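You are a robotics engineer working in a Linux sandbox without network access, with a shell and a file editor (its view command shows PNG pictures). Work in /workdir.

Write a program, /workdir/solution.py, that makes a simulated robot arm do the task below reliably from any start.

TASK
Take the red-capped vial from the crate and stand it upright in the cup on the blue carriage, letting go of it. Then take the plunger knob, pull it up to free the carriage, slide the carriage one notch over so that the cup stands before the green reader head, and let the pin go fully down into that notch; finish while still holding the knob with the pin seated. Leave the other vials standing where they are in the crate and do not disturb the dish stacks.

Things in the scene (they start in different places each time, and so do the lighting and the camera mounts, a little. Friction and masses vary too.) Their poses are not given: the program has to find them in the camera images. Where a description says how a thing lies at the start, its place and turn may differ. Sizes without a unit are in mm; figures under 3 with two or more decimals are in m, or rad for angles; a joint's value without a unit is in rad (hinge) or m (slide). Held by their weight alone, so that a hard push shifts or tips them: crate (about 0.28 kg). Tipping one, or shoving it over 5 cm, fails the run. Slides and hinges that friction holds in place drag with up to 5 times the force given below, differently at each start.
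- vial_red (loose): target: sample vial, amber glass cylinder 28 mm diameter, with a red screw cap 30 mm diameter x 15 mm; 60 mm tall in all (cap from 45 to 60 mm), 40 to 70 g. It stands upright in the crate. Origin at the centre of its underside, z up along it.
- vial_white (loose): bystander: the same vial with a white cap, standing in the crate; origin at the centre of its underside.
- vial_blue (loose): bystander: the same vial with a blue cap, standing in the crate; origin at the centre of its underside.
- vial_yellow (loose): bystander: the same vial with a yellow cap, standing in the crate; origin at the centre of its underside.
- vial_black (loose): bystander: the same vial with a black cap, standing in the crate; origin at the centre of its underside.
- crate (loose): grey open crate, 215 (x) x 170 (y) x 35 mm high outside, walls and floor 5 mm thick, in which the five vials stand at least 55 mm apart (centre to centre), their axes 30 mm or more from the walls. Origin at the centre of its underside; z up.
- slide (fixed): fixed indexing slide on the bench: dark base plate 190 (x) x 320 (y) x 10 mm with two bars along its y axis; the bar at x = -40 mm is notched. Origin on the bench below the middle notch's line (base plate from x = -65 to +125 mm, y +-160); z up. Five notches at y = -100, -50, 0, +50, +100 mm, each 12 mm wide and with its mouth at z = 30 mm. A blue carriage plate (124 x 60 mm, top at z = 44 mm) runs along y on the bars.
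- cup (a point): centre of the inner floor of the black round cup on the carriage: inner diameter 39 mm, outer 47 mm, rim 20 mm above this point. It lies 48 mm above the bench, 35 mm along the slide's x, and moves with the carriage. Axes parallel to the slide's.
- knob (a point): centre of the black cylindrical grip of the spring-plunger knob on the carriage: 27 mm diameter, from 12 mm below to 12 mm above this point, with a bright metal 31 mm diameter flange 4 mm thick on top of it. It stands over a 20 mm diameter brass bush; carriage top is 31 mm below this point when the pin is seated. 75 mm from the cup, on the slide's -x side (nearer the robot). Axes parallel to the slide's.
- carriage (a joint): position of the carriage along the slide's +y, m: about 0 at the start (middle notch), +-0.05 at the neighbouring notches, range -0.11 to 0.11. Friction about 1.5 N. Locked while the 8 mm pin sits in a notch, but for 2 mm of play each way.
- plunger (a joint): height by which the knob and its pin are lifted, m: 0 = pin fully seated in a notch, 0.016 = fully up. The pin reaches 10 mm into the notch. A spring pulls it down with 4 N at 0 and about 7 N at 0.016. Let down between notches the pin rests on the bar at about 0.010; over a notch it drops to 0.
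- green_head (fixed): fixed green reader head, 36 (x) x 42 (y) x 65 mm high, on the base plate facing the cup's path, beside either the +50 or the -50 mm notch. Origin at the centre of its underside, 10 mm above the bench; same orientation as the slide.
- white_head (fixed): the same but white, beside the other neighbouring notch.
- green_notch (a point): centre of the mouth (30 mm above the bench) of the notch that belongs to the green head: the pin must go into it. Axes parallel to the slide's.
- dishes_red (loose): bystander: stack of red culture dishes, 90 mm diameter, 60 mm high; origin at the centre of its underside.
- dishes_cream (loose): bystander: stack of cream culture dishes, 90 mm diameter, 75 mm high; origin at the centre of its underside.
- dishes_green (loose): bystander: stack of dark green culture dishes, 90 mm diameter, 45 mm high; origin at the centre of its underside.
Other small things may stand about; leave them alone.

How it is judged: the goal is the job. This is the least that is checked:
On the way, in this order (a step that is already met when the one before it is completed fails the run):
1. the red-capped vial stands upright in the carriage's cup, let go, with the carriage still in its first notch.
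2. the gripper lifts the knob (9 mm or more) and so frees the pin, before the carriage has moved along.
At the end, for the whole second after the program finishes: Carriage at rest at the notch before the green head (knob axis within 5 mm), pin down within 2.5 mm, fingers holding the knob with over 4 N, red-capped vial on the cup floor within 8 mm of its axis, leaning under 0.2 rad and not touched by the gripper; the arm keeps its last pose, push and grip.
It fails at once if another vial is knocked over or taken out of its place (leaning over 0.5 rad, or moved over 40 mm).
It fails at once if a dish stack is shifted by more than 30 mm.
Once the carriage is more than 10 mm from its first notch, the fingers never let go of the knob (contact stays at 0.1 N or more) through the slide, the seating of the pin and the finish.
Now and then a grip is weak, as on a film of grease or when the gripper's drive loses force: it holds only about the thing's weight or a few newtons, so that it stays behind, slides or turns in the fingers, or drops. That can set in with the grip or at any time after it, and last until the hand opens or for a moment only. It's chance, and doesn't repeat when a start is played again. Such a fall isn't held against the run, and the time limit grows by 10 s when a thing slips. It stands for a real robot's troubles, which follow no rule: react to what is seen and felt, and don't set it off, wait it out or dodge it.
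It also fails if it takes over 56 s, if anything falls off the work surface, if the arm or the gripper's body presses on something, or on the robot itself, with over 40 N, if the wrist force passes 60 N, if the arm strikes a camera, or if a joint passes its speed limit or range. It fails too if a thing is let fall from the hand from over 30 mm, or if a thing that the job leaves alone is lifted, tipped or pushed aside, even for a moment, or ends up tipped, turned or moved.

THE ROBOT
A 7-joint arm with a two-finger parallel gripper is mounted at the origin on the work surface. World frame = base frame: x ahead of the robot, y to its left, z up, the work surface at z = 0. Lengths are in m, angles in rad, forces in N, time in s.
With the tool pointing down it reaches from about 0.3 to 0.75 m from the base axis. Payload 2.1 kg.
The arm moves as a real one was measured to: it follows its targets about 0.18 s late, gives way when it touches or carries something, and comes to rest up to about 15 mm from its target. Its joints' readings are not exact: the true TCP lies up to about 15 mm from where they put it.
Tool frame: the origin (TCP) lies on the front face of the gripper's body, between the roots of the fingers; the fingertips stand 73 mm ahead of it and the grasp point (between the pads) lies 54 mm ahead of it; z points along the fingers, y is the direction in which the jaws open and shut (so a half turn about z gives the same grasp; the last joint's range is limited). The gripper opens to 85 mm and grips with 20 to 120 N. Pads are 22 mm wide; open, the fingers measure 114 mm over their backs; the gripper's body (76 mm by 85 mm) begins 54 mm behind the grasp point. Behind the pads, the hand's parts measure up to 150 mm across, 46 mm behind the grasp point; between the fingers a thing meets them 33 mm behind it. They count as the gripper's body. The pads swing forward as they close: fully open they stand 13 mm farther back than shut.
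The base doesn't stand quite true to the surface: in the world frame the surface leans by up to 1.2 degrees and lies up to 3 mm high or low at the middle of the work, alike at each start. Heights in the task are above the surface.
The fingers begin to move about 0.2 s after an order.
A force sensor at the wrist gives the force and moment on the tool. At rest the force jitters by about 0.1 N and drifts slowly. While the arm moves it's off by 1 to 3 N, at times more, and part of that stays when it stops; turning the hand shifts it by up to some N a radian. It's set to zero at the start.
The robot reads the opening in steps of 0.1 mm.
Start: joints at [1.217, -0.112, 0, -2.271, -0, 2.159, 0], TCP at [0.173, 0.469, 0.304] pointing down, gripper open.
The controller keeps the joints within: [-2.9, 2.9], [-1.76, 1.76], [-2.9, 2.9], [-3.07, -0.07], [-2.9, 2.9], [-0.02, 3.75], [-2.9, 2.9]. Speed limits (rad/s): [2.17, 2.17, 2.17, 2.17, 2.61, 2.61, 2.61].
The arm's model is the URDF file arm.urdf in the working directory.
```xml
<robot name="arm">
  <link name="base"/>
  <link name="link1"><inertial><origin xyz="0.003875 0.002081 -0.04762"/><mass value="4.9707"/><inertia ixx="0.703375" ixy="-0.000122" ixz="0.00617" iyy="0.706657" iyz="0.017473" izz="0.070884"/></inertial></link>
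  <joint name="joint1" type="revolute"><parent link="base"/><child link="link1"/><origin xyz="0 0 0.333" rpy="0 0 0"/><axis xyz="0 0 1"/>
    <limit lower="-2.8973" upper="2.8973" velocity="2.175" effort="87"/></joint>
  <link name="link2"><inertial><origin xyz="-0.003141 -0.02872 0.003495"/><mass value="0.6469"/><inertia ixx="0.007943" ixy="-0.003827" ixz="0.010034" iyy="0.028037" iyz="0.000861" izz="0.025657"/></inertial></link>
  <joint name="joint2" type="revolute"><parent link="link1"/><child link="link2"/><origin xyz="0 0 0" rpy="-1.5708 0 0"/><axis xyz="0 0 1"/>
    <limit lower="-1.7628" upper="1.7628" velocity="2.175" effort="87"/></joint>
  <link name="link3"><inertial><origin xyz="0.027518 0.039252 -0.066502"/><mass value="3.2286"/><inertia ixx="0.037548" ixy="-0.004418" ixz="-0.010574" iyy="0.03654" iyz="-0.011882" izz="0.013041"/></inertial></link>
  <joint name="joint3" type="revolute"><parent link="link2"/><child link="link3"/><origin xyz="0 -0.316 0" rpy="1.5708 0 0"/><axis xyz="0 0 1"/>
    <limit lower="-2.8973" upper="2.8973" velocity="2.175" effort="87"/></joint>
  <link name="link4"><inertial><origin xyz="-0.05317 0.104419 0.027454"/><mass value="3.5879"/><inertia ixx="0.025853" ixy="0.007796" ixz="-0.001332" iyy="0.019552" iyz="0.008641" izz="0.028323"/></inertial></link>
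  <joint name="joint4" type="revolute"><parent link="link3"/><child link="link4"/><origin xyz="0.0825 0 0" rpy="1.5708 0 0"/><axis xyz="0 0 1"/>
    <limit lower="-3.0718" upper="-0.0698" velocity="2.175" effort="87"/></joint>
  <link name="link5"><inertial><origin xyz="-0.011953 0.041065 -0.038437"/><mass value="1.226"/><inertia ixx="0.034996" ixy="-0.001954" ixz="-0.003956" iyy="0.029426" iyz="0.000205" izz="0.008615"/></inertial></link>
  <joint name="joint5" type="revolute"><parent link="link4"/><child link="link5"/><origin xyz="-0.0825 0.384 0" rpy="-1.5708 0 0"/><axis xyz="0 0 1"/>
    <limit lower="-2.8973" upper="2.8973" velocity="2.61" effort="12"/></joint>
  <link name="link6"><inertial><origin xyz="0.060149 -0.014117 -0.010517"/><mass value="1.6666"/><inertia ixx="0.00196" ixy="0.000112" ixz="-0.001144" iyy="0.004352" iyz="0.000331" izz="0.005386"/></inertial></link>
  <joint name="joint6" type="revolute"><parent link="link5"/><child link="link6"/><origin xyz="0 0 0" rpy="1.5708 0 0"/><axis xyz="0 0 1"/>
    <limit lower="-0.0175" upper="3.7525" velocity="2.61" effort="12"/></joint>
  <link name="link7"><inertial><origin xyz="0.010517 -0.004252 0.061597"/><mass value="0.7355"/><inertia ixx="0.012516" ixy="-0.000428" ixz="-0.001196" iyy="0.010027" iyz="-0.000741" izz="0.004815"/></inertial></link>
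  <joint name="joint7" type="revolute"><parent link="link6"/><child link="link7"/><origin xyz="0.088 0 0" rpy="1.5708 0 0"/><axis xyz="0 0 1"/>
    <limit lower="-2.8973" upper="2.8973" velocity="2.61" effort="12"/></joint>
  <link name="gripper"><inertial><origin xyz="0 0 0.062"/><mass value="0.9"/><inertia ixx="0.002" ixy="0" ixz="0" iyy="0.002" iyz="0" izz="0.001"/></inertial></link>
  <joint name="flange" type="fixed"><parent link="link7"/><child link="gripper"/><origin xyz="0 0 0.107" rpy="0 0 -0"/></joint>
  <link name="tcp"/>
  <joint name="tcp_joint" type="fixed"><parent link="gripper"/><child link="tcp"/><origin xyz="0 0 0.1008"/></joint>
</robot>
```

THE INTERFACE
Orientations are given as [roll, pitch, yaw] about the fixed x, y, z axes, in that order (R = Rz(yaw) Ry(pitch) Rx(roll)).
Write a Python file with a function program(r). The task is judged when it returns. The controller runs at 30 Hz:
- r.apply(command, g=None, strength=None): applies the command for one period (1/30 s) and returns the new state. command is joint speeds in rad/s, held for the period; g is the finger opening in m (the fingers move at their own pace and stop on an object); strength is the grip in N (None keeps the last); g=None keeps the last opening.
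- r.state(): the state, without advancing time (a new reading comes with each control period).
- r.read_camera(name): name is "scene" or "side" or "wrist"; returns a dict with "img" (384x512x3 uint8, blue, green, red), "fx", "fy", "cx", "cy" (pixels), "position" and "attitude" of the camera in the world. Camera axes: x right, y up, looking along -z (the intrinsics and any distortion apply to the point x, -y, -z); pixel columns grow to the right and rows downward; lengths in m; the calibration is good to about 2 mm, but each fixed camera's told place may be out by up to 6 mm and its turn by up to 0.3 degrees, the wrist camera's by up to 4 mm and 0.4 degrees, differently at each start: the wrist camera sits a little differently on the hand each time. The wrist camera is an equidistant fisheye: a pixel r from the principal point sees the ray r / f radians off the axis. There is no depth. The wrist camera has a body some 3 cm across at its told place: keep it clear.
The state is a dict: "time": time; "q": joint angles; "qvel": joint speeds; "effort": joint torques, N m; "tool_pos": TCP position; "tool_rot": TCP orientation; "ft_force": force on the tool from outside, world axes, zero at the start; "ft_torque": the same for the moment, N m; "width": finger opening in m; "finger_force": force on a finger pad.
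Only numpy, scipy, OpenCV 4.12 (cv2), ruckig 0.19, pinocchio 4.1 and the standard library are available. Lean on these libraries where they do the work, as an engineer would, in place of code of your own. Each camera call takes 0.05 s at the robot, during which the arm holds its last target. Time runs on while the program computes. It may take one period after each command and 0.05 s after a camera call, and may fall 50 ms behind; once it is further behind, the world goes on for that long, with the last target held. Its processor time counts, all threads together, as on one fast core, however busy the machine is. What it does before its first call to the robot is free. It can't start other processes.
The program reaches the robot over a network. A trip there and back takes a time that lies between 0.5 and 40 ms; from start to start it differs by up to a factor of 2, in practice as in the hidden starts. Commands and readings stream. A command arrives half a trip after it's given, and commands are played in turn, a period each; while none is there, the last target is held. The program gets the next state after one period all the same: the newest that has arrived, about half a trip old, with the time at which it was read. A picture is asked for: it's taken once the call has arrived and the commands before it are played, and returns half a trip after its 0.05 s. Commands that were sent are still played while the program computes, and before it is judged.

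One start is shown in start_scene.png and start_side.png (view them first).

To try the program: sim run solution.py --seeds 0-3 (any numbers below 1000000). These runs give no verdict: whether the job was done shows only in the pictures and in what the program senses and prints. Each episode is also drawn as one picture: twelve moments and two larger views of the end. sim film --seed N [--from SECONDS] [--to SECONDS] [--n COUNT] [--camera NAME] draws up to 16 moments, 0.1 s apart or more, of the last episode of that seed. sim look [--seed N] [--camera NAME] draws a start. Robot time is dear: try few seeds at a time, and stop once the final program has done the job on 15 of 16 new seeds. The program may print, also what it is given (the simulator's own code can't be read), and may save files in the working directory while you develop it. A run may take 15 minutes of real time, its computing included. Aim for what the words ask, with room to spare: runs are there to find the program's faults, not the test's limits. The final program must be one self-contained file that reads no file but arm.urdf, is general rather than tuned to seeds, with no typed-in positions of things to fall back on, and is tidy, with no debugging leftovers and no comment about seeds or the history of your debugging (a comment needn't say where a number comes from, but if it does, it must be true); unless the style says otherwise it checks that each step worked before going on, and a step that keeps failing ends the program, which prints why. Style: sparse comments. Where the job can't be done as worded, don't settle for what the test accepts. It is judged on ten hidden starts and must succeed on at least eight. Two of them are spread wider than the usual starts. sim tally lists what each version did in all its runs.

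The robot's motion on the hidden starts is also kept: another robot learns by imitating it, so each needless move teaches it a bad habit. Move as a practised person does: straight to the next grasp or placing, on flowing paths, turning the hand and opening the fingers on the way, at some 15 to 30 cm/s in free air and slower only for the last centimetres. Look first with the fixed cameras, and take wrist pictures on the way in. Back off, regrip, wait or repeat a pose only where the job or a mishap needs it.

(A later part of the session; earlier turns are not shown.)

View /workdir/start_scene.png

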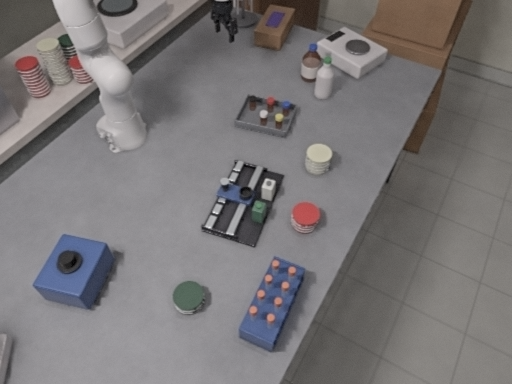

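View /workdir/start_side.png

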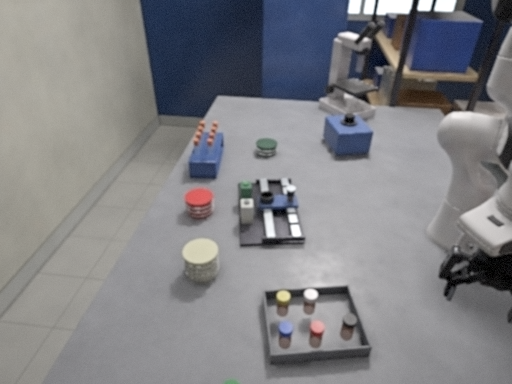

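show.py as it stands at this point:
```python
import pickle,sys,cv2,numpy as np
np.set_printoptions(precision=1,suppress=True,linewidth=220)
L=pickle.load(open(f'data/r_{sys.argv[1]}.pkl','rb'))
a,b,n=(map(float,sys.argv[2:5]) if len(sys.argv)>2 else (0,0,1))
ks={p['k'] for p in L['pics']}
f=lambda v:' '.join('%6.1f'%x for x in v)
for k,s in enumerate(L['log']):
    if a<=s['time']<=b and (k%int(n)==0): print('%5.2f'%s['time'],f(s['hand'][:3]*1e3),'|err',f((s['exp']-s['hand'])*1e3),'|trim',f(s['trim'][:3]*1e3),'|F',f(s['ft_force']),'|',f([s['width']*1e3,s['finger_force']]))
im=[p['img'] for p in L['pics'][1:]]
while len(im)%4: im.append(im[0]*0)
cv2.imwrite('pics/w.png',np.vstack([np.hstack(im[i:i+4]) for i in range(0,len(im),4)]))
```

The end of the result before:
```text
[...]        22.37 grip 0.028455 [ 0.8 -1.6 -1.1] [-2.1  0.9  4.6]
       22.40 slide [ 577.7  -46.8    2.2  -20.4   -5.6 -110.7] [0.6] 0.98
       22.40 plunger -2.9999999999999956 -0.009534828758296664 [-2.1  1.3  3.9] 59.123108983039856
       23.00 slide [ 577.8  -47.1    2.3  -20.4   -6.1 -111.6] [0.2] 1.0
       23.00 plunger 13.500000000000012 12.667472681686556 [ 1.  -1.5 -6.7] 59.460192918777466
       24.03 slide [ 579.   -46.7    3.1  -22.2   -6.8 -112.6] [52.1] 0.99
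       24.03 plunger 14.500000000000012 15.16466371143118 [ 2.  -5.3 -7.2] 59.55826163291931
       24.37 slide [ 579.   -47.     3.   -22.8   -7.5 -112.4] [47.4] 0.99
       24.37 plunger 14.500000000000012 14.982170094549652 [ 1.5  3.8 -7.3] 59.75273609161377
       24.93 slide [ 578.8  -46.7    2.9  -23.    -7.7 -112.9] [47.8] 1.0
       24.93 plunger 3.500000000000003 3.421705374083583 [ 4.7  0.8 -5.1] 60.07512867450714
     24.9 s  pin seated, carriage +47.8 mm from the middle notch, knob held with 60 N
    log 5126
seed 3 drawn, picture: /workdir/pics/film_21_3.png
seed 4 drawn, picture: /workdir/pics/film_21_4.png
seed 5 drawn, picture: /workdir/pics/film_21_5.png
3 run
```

View /workdir/pics/film_21_4.png

```bash
cd /workdir; python3 show.py 2725 10 12.5 3; python3 show.py 5126 14.5 25.5 3
```

View /workdir/pics/w.png

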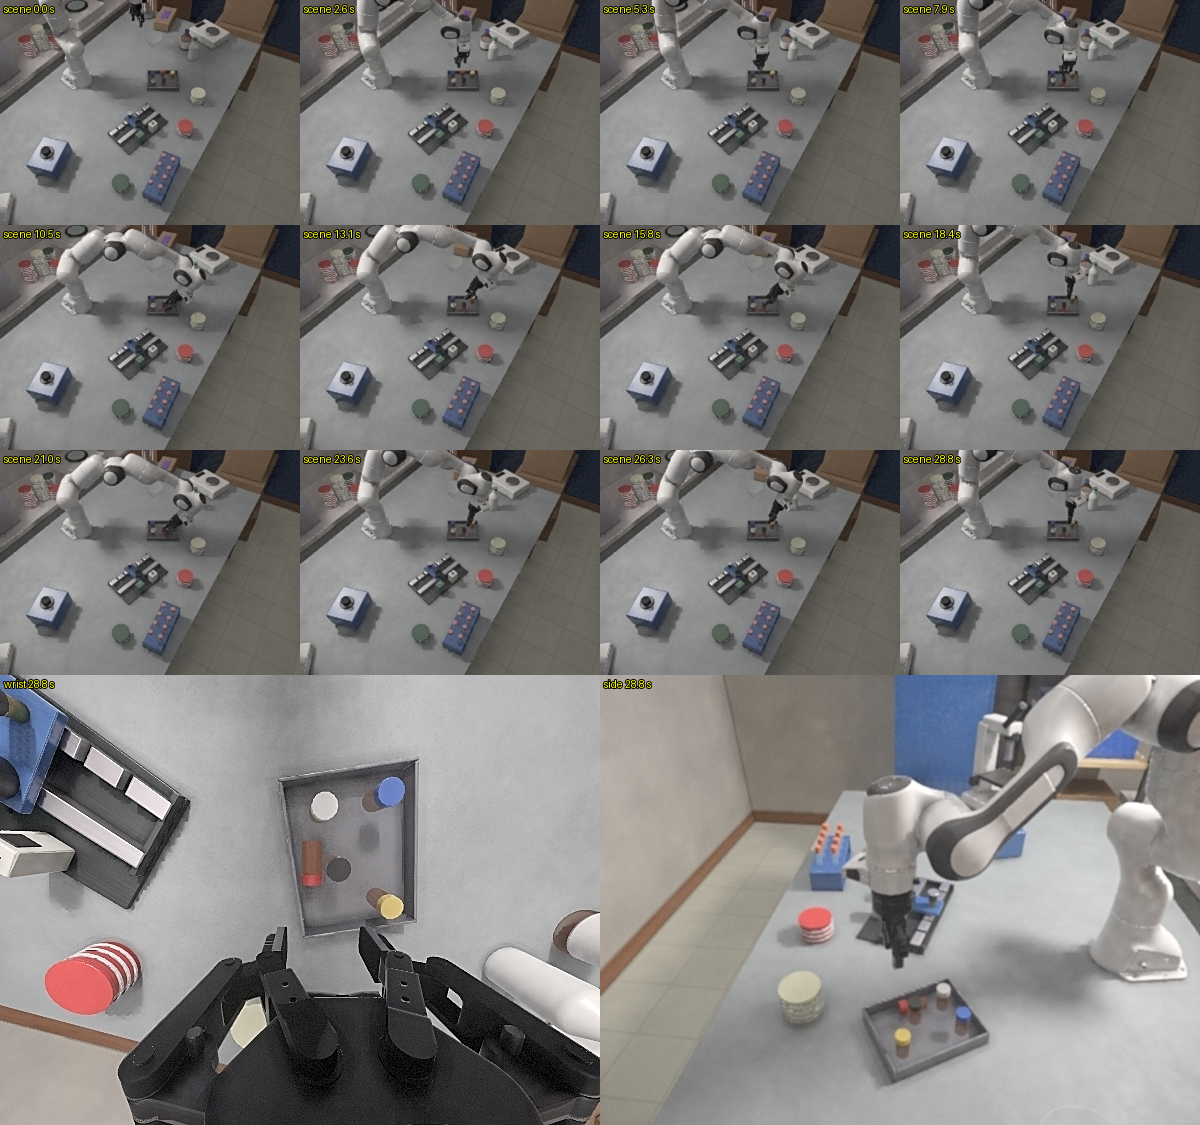

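```text
10.03  533.4  233.8   94.7 |err   -0.2   -0.7   -2.6   -0.8    0.6    1.2 |trim    0.8   -0.9   -0.5 |F    0.0    3.1    0.6 |   54.0    0.0
10.20  533.0  230.7   76.7 |err   -1.0    2.1   -0.6    5.3    0.9    5.3 |trim    0.8   -0.8   -0.5 |F    1.0    3.6    1.6 |   54.0    0.0
10.30  532.4  230.4   67.2 |err   -1.4    2.1   -1.6    2.5    1.8    2.5 |trim    0.7   -0.7   -0.5 |F    0.8    3.0    0.9 |   54.0    0.0
10.40  532.3  230.9   65.6 |err   -2.2    1.3   -8.7   -2.4    3.1   -2.8 |trim    0.6   -0.6   -0.7 |F    2.2    3.3   10.7 |   54.0    4.2
10.50  531.8  230.9   64.5 |err   -2.6    1.0  -17.1   -4.4    2.5   -5.1 |trim    0.5   -0.5   -1.4 |F    3.9    2.3   24.4 |   54.0   11.8
10.60  533.1  232.1   63.8 |err   -4.8   -0.5  -24.1   -9.9    8.8   -8.9 |trim    0.2   -0.5   -3.0 |F    4.2    2.5   26.9 |   54.0   13.0
10.70  533.1  232.4   63.4 |err   -5.7   -1.2  -26.6  -11.4    9.8  -10.4 |trim   -0.5   -0.6   -6.3 |F    4.7    2.5   31.3 |   54.0   15.1
10.80  533.0  232.4   63.3 |err   -5.7   -1.3  -26.7  -11.5    9.4  -11.2 |trim   -1.3   -0.8  -10.3 |F    5.1    2.5   33.1 |   54.0   16.0
10.90  532.9  232.4   63.2 |err   -5.6   -1.2  -26.6  -11.4    9.1  -11.0 |trim   -2.2   -0.9  -14.3 |F    5.0    2.8   34.4 |   54.0   16.7
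11.00  532.7  232.3   63.1 |err   -5.4   -1.1  -26.5  -11.3    8.7  -10.9 |trim   -3.0   -1.1  -15.0 |F    5.7    2.6   36.4 |   54.0   17.8
11.10  532.7  232.2   63.1 |err   -5.4   -1.1  -26.5  -11.1    8.6  -10.4 |trim   -3.8   -1.3  -15.0 |F    5.4    2.7   36.9 |   54.0   17.9
11.20  532.6  232.2   63.1 |err   -5.4   -1.1  -26.4  -10.7    8.5   -9.6 |trim   -4.6   -1.4  -15.0 |F    5.7    2.7   37.3 |   54.0   18.3
11.30  532.6  232.2   63.1 |err   -5.3   -1.0  -26.4  -10.5    8.3   -9.1 |trim   -5.4   -1.6  -15.0 |F    5.5    2.7   37.8 |   54.0   18.3
11.40  532.3  232.0   63.1 |err   -5.0   -0.8  -26.5  -10.2    7.7   -8.3 |trim   -6.2   -1.7  -15.0 |F    5.8    2.7   37.7 |   54.0   18.3
11.50  531.9  231.8   63.2 |err   -4.7   -0.7  -26.5  -10.0    7.1   -7.5 |trim   -7.0   -1.9  -15.0 |F    6.1    2.4   37.8 |   54.0   18.3
11.60  531.7  231.7   63.2 |err   -4.4   -0.5  -26.6   -9.8    6.6   -6.7 |trim   -7.6   -2.0  -15.0 |F    6.1    2.3   37.9 |   54.0   18.4
11.70  531.4  231.5   63.3 |err   -4.1   -0.4  -26.6   -9.5    6.1   -5.9 |trim   -8.3   -2.0  -15.0 |F    6.2    2.4   37.5 |   54.0   18.3
11.80  531.2  231.4   63.3 |err   -4.0   -0.2  -26.7   -9.4    5.8   -5.4 |trim   -8.9   -2.1  -15.0 |F    6.5    2.1   38.0 |   54.0   18.3
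11.90  531.1  231.3   63.4 |err   -3.8   -0.1  -26.7   -9.1    5.4   -4.7 |trim   -9.5   -2.1  -15.0 |F    6.8    1.9   37.8 |   54.0   18.4
12.00  530.8  231.2   63.2 |err   -3.6    0.0  -27.2   -9.1    4.8   -4.5 |trim  -10.0   -2.1  -15.0 |F    8.0    2.0   41.5 |   54.0   20.2
12.10  530.6  231.0   63.0 |err   -3.4    0.1  -31.3   -9.1    4.3   -4.4 |trim  -10.4   -2.1  -15.0 |F    8.7    2.1   44.5 |   54.0   21.7
12.20  530.9  231.2   62.8 |err   -0.3   -0.2    0.2    0.0    1.1   -0.1 |trim  -10.6   -2.1  -15.0 |F    8.3    2.2   47.9 |   54.0   23.3
12.30  531.5  231.7   65.1 |err   -0.8   -0.6   -1.9   -0.9    3.9   -0.6 |trim  -10.6   -2.2  -15.0 |F    2.5    2.3   11.4 |   54.0    5.2
12.40  530.6  231.8   66.3 |err    0.1   -0.7   -0.2   -1.8    3.1   -1.1 |trim  -10.7   -2.2  -15.0 |F    1.1    2.5    1.6 |   54.0    0.3
12.50  529.7  232.2   68.9 |err    1.0   -1.2    6.2   -0.4    1.5   -1.1 |trim  -10.7   -2.3  -14.9 |F    0.7    2.6   -0.7 |   54.0    0.0
14.57  533.1  -14.1  155.0 |err    3.0   -2.4    2.5   -0.1   -9.9   -2.0 |trim   -1.5    0.3    0.8 |F    1.3   -1.1   -0.1 |   28.6   39.4
14.67  545.2  -19.6  155.6 |err    1.9   -2.6    1.8   -1.1   -5.8   -0.2 |trim   -1.4    0.1    0.9 |F    1.0   -0.9    0.5 |   28.6   39.4
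14.77  554.6  -25.2  154.0 |err    7.2   -4.5    3.4    0.0  -38.6  -16.9 |trim   -1.3    0.0    1.0 |F    0.7   -0.5   -0.2 |   28.6   39.4
14.93  563.5  -30.4  149.7 |err   12.9   -6.9    7.7   -6.3  -68.6  -19.2 |trim   -0.9   -0.2    1.3 |F    0.5   -0.7   -0.4 |   28.6   39.4
15.03  565.9  -31.7  147.6 |err   22.6  -10.2    8.4  -15.7 -120.2  -37.2 |trim   -0.5   -0.4    1.5 |F   -0.3   -0.0   -0.2 |   28.6   39.4
15.13  570.3  -35.3  143.7 |err   31.1   -9.1    9.7  -18.6 -170.0  -43.8 |trim   -0.5   -0.4    1.5 |F    1.1    1.3    1.7 |   28.6   39.4
15.23  569.3  -48.0  129.2 |err   42.9    1.6   22.8  -14.6 -218.4  -30.4 |trim    0.8   -0.6    2.0 |F   -0.2   -0.1    1.2 |   28.6   39.4
15.40  578.7  -75.7  113.8 |err   41.0   28.0   31.5   -2.0 -200.0   22.5 |trim    2.0    0.0    2.9 |F    1.5   -2.5   -0.4 |   28.6   39.7
15.50  576.2  -86.2   99.1 |err   43.6   38.0   39.3   26.5 -182.9   38.2 |trim    5.5    2.7    5.8 |F   -0.7   -1.1   -1.9 |   28.6   39.7
15.60  580.2  -91.0   93.7 |err   38.7   39.1   37.1   26.8 -144.4   52.0 |trim    8.5    5.4    8.5 |F   -0.4   -0.0   -2.3 |   28.6   39.7
15.70  590.6  -91.4   97.1 |err   26.9   33.0   25.7   16.3  -91.0   47.3 |trim   10.4    7.4   10.3 |F   -0.6   -1.5   -3.4 |   28.6   39.7
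15.80  606.8  -81.6  108.1 |err    9.3   18.5    7.6   -2.6  -25.2   29.0 |trim   11.8    9.4   11.6 |F    0.8   -1.2   -0.0 |   28.6   39.7
15.90  614.1  -70.0  110.5 |err    1.1    5.6    1.8   14.8    7.8   -3.8 |trim   12.4   10.9   12.1 |F   -0.4    0.7   -0.9 |   28.6   39.7
16.00  614.3  -61.5  108.6 |err    0.9   -0.9    3.6   22.1   11.8  -10.5 |trim   12.5   11.4   12.5 |F   -1.5    0.7   -3.0 |   28.6   39.7
16.10  618.9  -56.2  115.7 |err   -3.5   -4.5   -3.3   14.5   20.3  -24.5 |trim   12.5   11.0   12.7 |F   -0.5    1.2    0.6 |   28.6   39.7
16.20  620.8  -57.7  119.0 |err   -5.1   -1.5   -6.5   19.4   25.2  -24.0 |trim   11.8   10.5   12.0 |F   -0.9   -0.9   -0.8 |   28.6   39.7
16.30  620.2  -55.0  116.7 |err   -4.4   -3.1   -4.1   20.4   21.2  -25.3 |trim   11.1   10.2   11.1 |F   -0.4    0.7   -1.3 |   28.6   39.7
16.40  620.4  -54.2  117.0 |err   -4.4   -2.9   -4.1   19.2   20.9  -22.2 |trim   10.5    9.7   10.6 |F   -0.5   -0.0   -1.2 |   28.6   39.7
16.50  620.8  -53.6  118.0 |err   -4.6   -2.6   -5.0   14.0   21.3  -15.3 |trim    9.8    9.3    9.9 |F   -0.5    0.1   -0.6 |   28.6   39.7
16.60  620.9  -52.7  118.2 |err   -4.6   -2.8   -5.1   10.2   20.5  -10.5 |trim    9.1    8.9    9.2 |F   -0.4    0.2   -1.0 |   28.6   39.7
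16.70  620.7  -52.1  117.4 |err   -4.3   -2.7   -4.2    8.1   18.4   -7.0 |trim    8.4    8.5    8.4 |F   -0.8    0.2   -1.0 |   28.6   39.7
16.80  620.7  -52.0  117.2 |err   -4.2   -2.3   -3.9    5.1   17.2   -2.8 |trim    7.8    8.1    7.8 |F   -1.0    0.0   -0.7 |   28.6   39.7
16.90  620.7  -51.5  117.3 |err   -4.0   -2.3   -3.8    1.9   16.1   -1.0 |trim    7.2    7.8    7.2 |F   -0.8    0.0   -0.6 |   28.6   39.7
17.00  620.2  -51.4  116.7 |err   -3.5   -2.0   -3.1    1.8   13.7   -0.7 |trim    6.6    7.5    6.7 |F   -0.5    0.2   -0.8 |   28.6   39.7
17.10  620.0  -51.1  116.4 |err   -3.1   -1.9   -2.8    1.4   12.0   -0.4 |trim    6.1    7.2    6.3 |F   -0.8   -0.1   -0.8 |   28.6   39.7
17.20  619.9  -50.8  116.3 |err   -3.0   -1.9   -2.6    1.5   10.6   -1.2 |trim    5.6    6.9    5.9 |F   -0.7   -0.0   -0.5 |   28.6   39.7
17.30  619.2  -50.4  113.6 |err   -2.5   -2.9   -1.7   -1.9    7.1   -0.0 |trim    5.2    6.6    5.5 |F   -0.7   -0.1    0.8 |   28.6   39.7
17.40  619.0  -51.6  107.3 |err   -3.1   -4.6   -1.7  -12.1    7.9    7.8 |trim    5.0    6.3    5.4 |F   -1.0    0.8    0.1 |   28.6   39.7
17.50  618.0  -53.1   99.4 |err   -3.0   -6.2   -1.5  -12.8    7.5    4.1 |trim    4.8    6.0    5.3 |F   -0.9    2.9   -0.4 |   28.6   39.8
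17.60  617.5  -53.0   95.3 |err   -3.1   -7.8   -2.4  -20.0    7.4    9.0 |trim    4.5    5.2    5.1 |F   -0.1    3.5   -0.8 |   28.6   39.8
17.70  618.1  -53.2   94.4 |err   -3.8   -8.0   -3.8  -20.8    9.6    8.7 |trim    4.0    4.1    4.7 |F   -0.5    2.6    0.3 |   28.6   39.8
17.80  617.0  -52.9   88.8 |err   -3.2   -9.1   -2.1  -21.0    5.8    6.6 |trim    3.6    3.1    4.3 |F    1.4    4.7   -0.3 |   28.6   39.8
17.90  617.9  -53.6   86.7 |err   -4.5   -9.6   -4.5  -27.4   11.4   13.1 |trim    3.2    2.1    4.0 |F    0.8    5.1    3.4 |   28.6   40.1
18.00  618.8  -53.9   86.5 |err   -0.9    0.3    0.2    3.3    3.4   -3.3 |trim    3.2    2.1    4.0 |F   -0.1    5.2    5.7 |   28.6   40.3
18.10  619.4  -52.6   87.4 |err   -2.1   -2.9   -1.3   -8.5    5.6   -1.6 |trim    2.9    1.9    3.9 |F   -0.6    2.0   -0.6 |   28.6   39.8
18.20  619.1  -53.8   87.3 |err   -1.8   -1.6   -1.2   -4.9    5.2   -0.9 |trim    2.6    1.5    3.8 |F   -0.9   -0.2   -0.0 |   39.4    0.0
18.30  619.2  -54.3   87.6 |err   -1.8   -1.0   -1.5   -4.0    5.6   -0.5 |trim    2.5    1.4    3.6 |F   -0.8    0.0   -0.3 |   54.2    0.0
18.47  619.2  -54.3   87.6 |err   -1.8   -0.9   -1.4   -3.5    5.5   -0.5 |trim    2.3    1.3    3.5 |F   -0.6    0.6   -0.6 |   60.0    0.0
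18.57  619.5  -55.0   89.4 |err   -1.8    0.7   -1.4   -1.6    6.4    0.7 |trim    2.0    1.2    3.3 |F   -0.0    0.4   -1.7 |   60.0    0.0
18.67  619.7  -55.4   97.4 |err   -1.8    1.8   -2.4   -3.1    8.2    1.6 |trim    1.9    1.3    3.2 |F   -0.6   -0.4   -2.2 |   60.0    0.0
18.77  619.5  -55.2  110.2 |err   -1.6    1.7   -2.8   -4.6    8.3    4.0 |trim    1.8    1.4    3.0 |F   -0.2   -0.2   -0.4 |   60.0    0.0
18.87  619.9  -54.5  124.0 |err   -2.0    0.9   -2.3   -0.8    8.3    2.4 |trim    1.7    1.4    2.9 |F   -0.9    0.7   -0.2 |   60.0    0.0
18.97  620.3  -53.1  136.0 |err   -2.5   -0.3   -2.0   -3.6    9.7    1.8 |trim    1.6    1.4    2.8 |F   -0.3    1.4    0.4 |   60.0    0.0
19.07  617.3  -54.4  141.8 |err   -1.7    2.0   -1.2    0.3    8.7    2.0 |trim    1.4    1.5    2.7 |F   -0.7    0.8   -0.1 |   60.0    0.0
19.17  612.0  -55.6  143.7 |err   -1.6    4.2   -1.6   -0.8   11.6    7.9 |trim    1.3    1.7    2.6 |F   -1.0    0.2   -0.3 |   60.0    0.0
19.27  604.1  -58.9  141.4 |err    0.1    8.6    0.7   16.8   17.5    1.3 |trim    1.2    2.1    2.5 |F    0.5   -0.3    1.3 |   60.0    0.0
19.37  595.8  -62.3  133.9 |err    2.4   13.1    8.2   41.8   22.8   -7.9 |trim    1.2    2.2    2.5 |F    0.0   -0.5   -1.0 |   60.0    0.0
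19.47  595.0  -57.2  135.4 |err   -2.9    9.1    6.7   18.1   53.2    9.1 |trim    1.2    2.4    2.6 |F   -0.2    0.4   -1.2 |   60.0    0.0
19.57  598.4  -51.6  145.7 |err  -12.3    4.5   -3.6   -4.9  103.0   20.4 |trim    1.0    2.7    2.8 |F   -0.2    0.4   -0.1 |   60.0    0.0
19.67  600.8  -51.4  154.2 |err  -20.8    5.3  -12.1   -8.1  146.4   36.5 |trim    0.3    2.9    2.5 |F    0.7    0.5    0.8 |   60.0    0.0
19.77  596.9  -53.7  153.6 |err  -23.0    8.7  -11.5    7.5  161.6   49.9 |trim   -0.9    3.2    1.8 |F    1.1    0.8    0.5 |   60.0    0.0
19.87  586.9  -57.6  146.0 |err  -19.1   13.7   -3.9   35.5  140.0   55.9 |trim   -2.4    3.9    1.2 |F    0.9    0.3    1.1 |   60.0    0.0
19.97  574.1  -59.7  139.1 |err  -12.4   16.8    3.0   56.0   89.9   50.3 |trim   -3.7    5.1    1.1 |F    1.9   -1.0   -1.0 |   60.0    0.0
20.07  561.0  -55.6  139.0 |err   -5.3   13.8    3.1   48.0   31.9   35.8 |trim   -4.5    6.4    1.4 |F    1.7   -2.0   -0.3 |   60.0    0.0
20.17  550.5  -46.4  143.7 |err   -0.8    5.7   -1.6   19.1   -6.8   17.9 |trim   -4.7    7.3    1.5 |F    3.4   -1.8    0.7 |   60.0    0.0
20.27  545.1  -41.4  145.0 |err   -3.4    2.1   -2.9   10.0   12.6   11.3 |trim   -4.8    7.6    1.4 |F    4.5   -1.6    1.1 |   60.0    0.0
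20.43  530.4  -31.9  141.3 |err    6.5   -5.9    0.8  -14.0  -25.0  -12.1 |trim   -4.3    7.2    1.4 |F    2.8   -1.0   -0.2 |   60.0    0.0
20.53  532.3  -32.0  141.0 |err    4.4   -5.9   -0.5  -13.9  -19.1  -11.8 |trim   -3.4    6.3    1.5 |F    3.0   -1.1    1.2 |   60.0    0.0
20.63  534.5  -34.8  134.6 |err    2.4   -4.3   -0.7   -7.8  -16.1   -9.6 |trim   -3.1    5.8    1.4 |F    3.7   -0.8    1.1 |   60.0    0.0
20.73  532.8  -37.0  122.0 |err    4.3   -3.5    0.9   -3.8  -23.9   -3.4 |trim   -3.0    5.6    1.4 |F    2.5   -1.7   -1.2 |   60.0    0.0
20.83  536.4  -38.1  111.3 |err    1.0   -3.7   -0.0  -12.1  -12.3   -8.0 |trim   -2.8    5.5    1.5 |F    3.5   -0.8   -0.4 |   60.0    0.0
20.93  535.0  -40.9  104.9 |err    2.5   -2.2   -1.6   -9.3  -19.0   -9.8 |trim   -2.7    5.2    1.4 |F    3.5   -1.7   -0.7 |   60.0    0.0
21.03  535.7  -40.8  103.3 |err    2.1   -3.5   -2.6   -9.0  -15.5   -9.9 |trim   -2.3    4.9    1.2 |F    3.0   -1.2    0.4 |   60.0    0.0
21.13  536.9  -40.6  102.9 |err    1.0   -3.8   -2.3   -8.8  -10.3  -10.9 |trim   -2.1    4.3    0.8 |F    3.6   -1.7    0.6 |   60.0    0.0
21.23  535.5  -40.8  100.9 |err    2.4   -3.5   -0.5   -7.5  -14.2  -10.8 |trim   -1.9    3.8    0.5 |F    3.2   -1.2    0.2 |   60.0    0.0
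21.33  535.9  -41.8   97.4 |err    1.9   -2.5    0.1   -3.6  -13.6  -10.8 |trim   -1.6    3.4    0.5 |F    3.9   -0.3    1.3 |   60.0    0.0
21.43  536.4  -42.1   91.0 |err    1.4   -2.2    0.2   -4.4  -12.0   -2.5 |trim   -1.5    3.1    0.5 |F    3.6   -1.7    0.1 |   60.0    0.0
21.53  536.1  -42.0   83.9 |err    1.8   -2.4    0.2   -6.2  -12.7    0.8 |trim   -1.3    2.9    0.5 |F    2.7   -0.9   -0.2 |   60.0    0.0
21.63  536.6  -43.0   77.7 |err    1.3   -1.4   -0.5   -3.4  -10.3   -8.9 |trim   -1.2    2.8    0.5 |F    3.2   -1.1    0.2 |   60.0    0.0
21.73  536.5  -42.4   70.8 |err    1.4   -2.0   -0.6   -7.7  -10.5    2.9 |trim   -1.1    2.6    0.5 |F    3.0   -1.1    0.1 |   60.0    0.0
21.83  536.6  -42.5   64.7 |err    1.3   -1.9   -0.7   -4.1   -9.9    0.4 |trim   -0.9    2.5    0.4 |F    3.8   -0.8   -0.7 |   60.0    0.0
21.93  537.2  -42.6   62.8 |err    0.6   -1.8   -1.1   -2.0   -7.7   -3.1 |trim   -0.8    2.2    0.3 |F    3.2   -0.7   -0.3 |   60.0    0.0
22.03  537.0  -42.8   62.7 |err    0.9   -1.5   -1.1   -1.9   -8.2   -2.6 |trim   -0.7    1.9    0.1 |F    2.9   -1.0    0.3 |   60.0    0.0
22.13  536.8  -43.1   62.4 |err    1.1   -1.3   -0.8   -1.7   -7.5   -2.3 |trim   -0.5    1.7   -0.0 |F    2.9   -1.1   -0.4 |   49.2    0.0
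22.23  536.9  -43.1   62.4 |err    0.9   -1.3   -0.8   -1.7   -6.8   -2.3 |trim   -0.4    1.5   -0.1 |F    3.0   -1.0   -0.3 |   34.3    0.0
22.33  537.1  -42.8   62.7 |err    0.8   -1.5   -1.1   -2.5   -6.0   -2.0 |trim   -0.3    1.3   -0.3 |F    1.2    1.8    3.3 |   28.5   59.1
22.50  537.1  -42.6   62.7 |err    0.0   -0.1    0.0   -0.1   -0.2   -0.2 |trim   -0.2    1.2   -0.3 |F    1.4   -1.1    3.6 |   28.5   59.1
22.60  537.0  -42.6   62.9 |err    0.1   -0.2    0.1   -0.3   -0.3   -0.2 |trim   -0.2    1.2   -0.3 |F    3.2   -1.8   -1.1 |   28.5   59.1
22.70  537.1  -42.5   63.5 |err    0.0   -0.3    2.1   -0.9   -0.2   -0.0 |trim   -0.2    1.2   -0.3 |F    4.3   -2.6   -5.4 |   28.4   59.3
22.80  537.0  -42.5   67.5 |err    0.1   -0.2    3.0   -2.7   -0.4   -1.6 |trim   -0.2    1.2   -0.3 |F    4.4   -2.0   -6.2 |   28.4   59.4
22.90  536.9  -42.5   73.3 |err    0.2   -0.3    1.8   -4.5   -1.1   -4.8 |trim   -0.2    1.2   -0.3 |F    3.8   -2.0   -6.0 |   28.4   59.4
23.00  537.0  -42.5   75.4 |err    0.1   -0.3    1.8   -5.8   -0.6   -4.1 |trim   -0.2    1.2   -0.3 |F    4.2   -2.2   -7.0 |   28.4   59.5
23.17  537.0  -42.5   75.4 |err    0.1   -0.3    1.8   -5.7   -0.7   -4.3 |trim   -0.2    1.2   -0.3 |F    4.3   -2.2   -7.4 |   28.4   59.5
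23.27  537.1  -42.2   75.5 |err    0.6    0.6    1.4   -4.6   -1.0   -5.1 |trim   -0.2    1.2   -0.3 |F    2.8   -5.6   -7.2 |   28.4   59.5
23.37  537.2  -41.0   75.6 |err    1.1    4.1    1.0   -0.7   -1.1   -4.3 |trim   -0.2    1.2   -0.3 |F    3.3   -8.9   -7.1 |   28.4   59.6
23.47  538.1  -34.0   75.7 |err    0.7    3.9    0.6   -2.0   -0.4   -5.6 |trim   -0.2    1.2   -0.3 |F    3.8   -8.8   -6.9 |   28.4   59.6
23.57  539.7  -22.3   76.1 |err   -0.4   -0.9    0.1   -4.3    1.1   -7.5 |trim   -0.2    1.2   -0.3 |F    3.5   -7.5   -7.5 |   28.4   59.6
23.67  541.0  -13.0   76.6 |err   -1.0   -3.2   -0.4   -5.2    2.8   -8.1 |trim   -0.2    1.2   -0.3 |F    4.3   -6.5   -8.2 |   28.4   59.6
23.77  541.6   -8.3   76.9 |err   -1.1   -1.0   -0.7   -5.0    3.8   -7.1 |trim   -0.2    1.2   -0.3 |F    5.0   -7.7   -7.8 |   28.4   59.6
23.87  542.3   -3.1   76.9 |err   -1.2    0.7   -0.7   -4.6    3.6   -6.5 |trim   -0.2    1.2   -0.3 |F    4.5   -8.4   -7.6 |   28.4   59.6
23.97  543.4    5.0   76.8 |err   -1.7   -0.7   -0.6   -4.9    3.1   -7.2 |trim   -0.2    1.2   -0.3 |F    4.5   -7.3   -7.2 |   28.4   59.6
24.13  544.1   10.4   76.8 |err   -0.4   -3.0   -0.1   -0.2    0.5   -0.4 |trim   -0.2    1.2   -0.3 |F    5.4   -7.2   -7.5 |   28.4   59.6
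24.23  544.2    9.3   76.9 |err   -0.5   -2.1   -0.6   -0.7    1.1    0.9 |trim   -0.2    1.2   -0.3 |F    5.1    5.2   -7.8 |   28.4   59.7
24.33  543.6    5.5   76.7 |err   -0.0    0.3   -0.4   -3.0    0.5    3.8 |trim   -0.2    1.2   -0.3 |F    4.5    4.3   -7.4 |   28.4   59.8
24.50  543.4    3.4   76.6 |err    0.3    2.1   -0.1    0.2   -1.1    3.2 |trim   -0.2    1.2   -0.3 |F    4.3    4.9   -7.7 |   28.4   59.8
24.60  543.0    3.9   74.3 |err    0.6    1.6    0.9    0.6   -2.6   -0.3 |trim   -0.2    1.2   -0.3 |F    6.3   -2.9   -5.8 |   28.4   59.9
24.70  543.3    5.1   68.5 |err   -0.1   -1.2    1.6   -1.9    0.2    1.2 |trim    0.0    0.0    0.0 |F    5.3   -4.3   -5.8 |   28.4   60.0
24.80  543.0    4.9   65.0 |err    0.2   -1.0    5.0    0.4   -1.1    1.5 |trim    0.0    0.0    0.0 |F    9.8    0.3   -5.7 |   28.4   60.1
24.90  543.1    4.9   65.0 |err    0.1   -0.9    5.0    2.2   -0.6   -1.5 |trim    0.0    0.0    0.0 |F    8.4    0.0   -5.4 |   28.4   60.1
```

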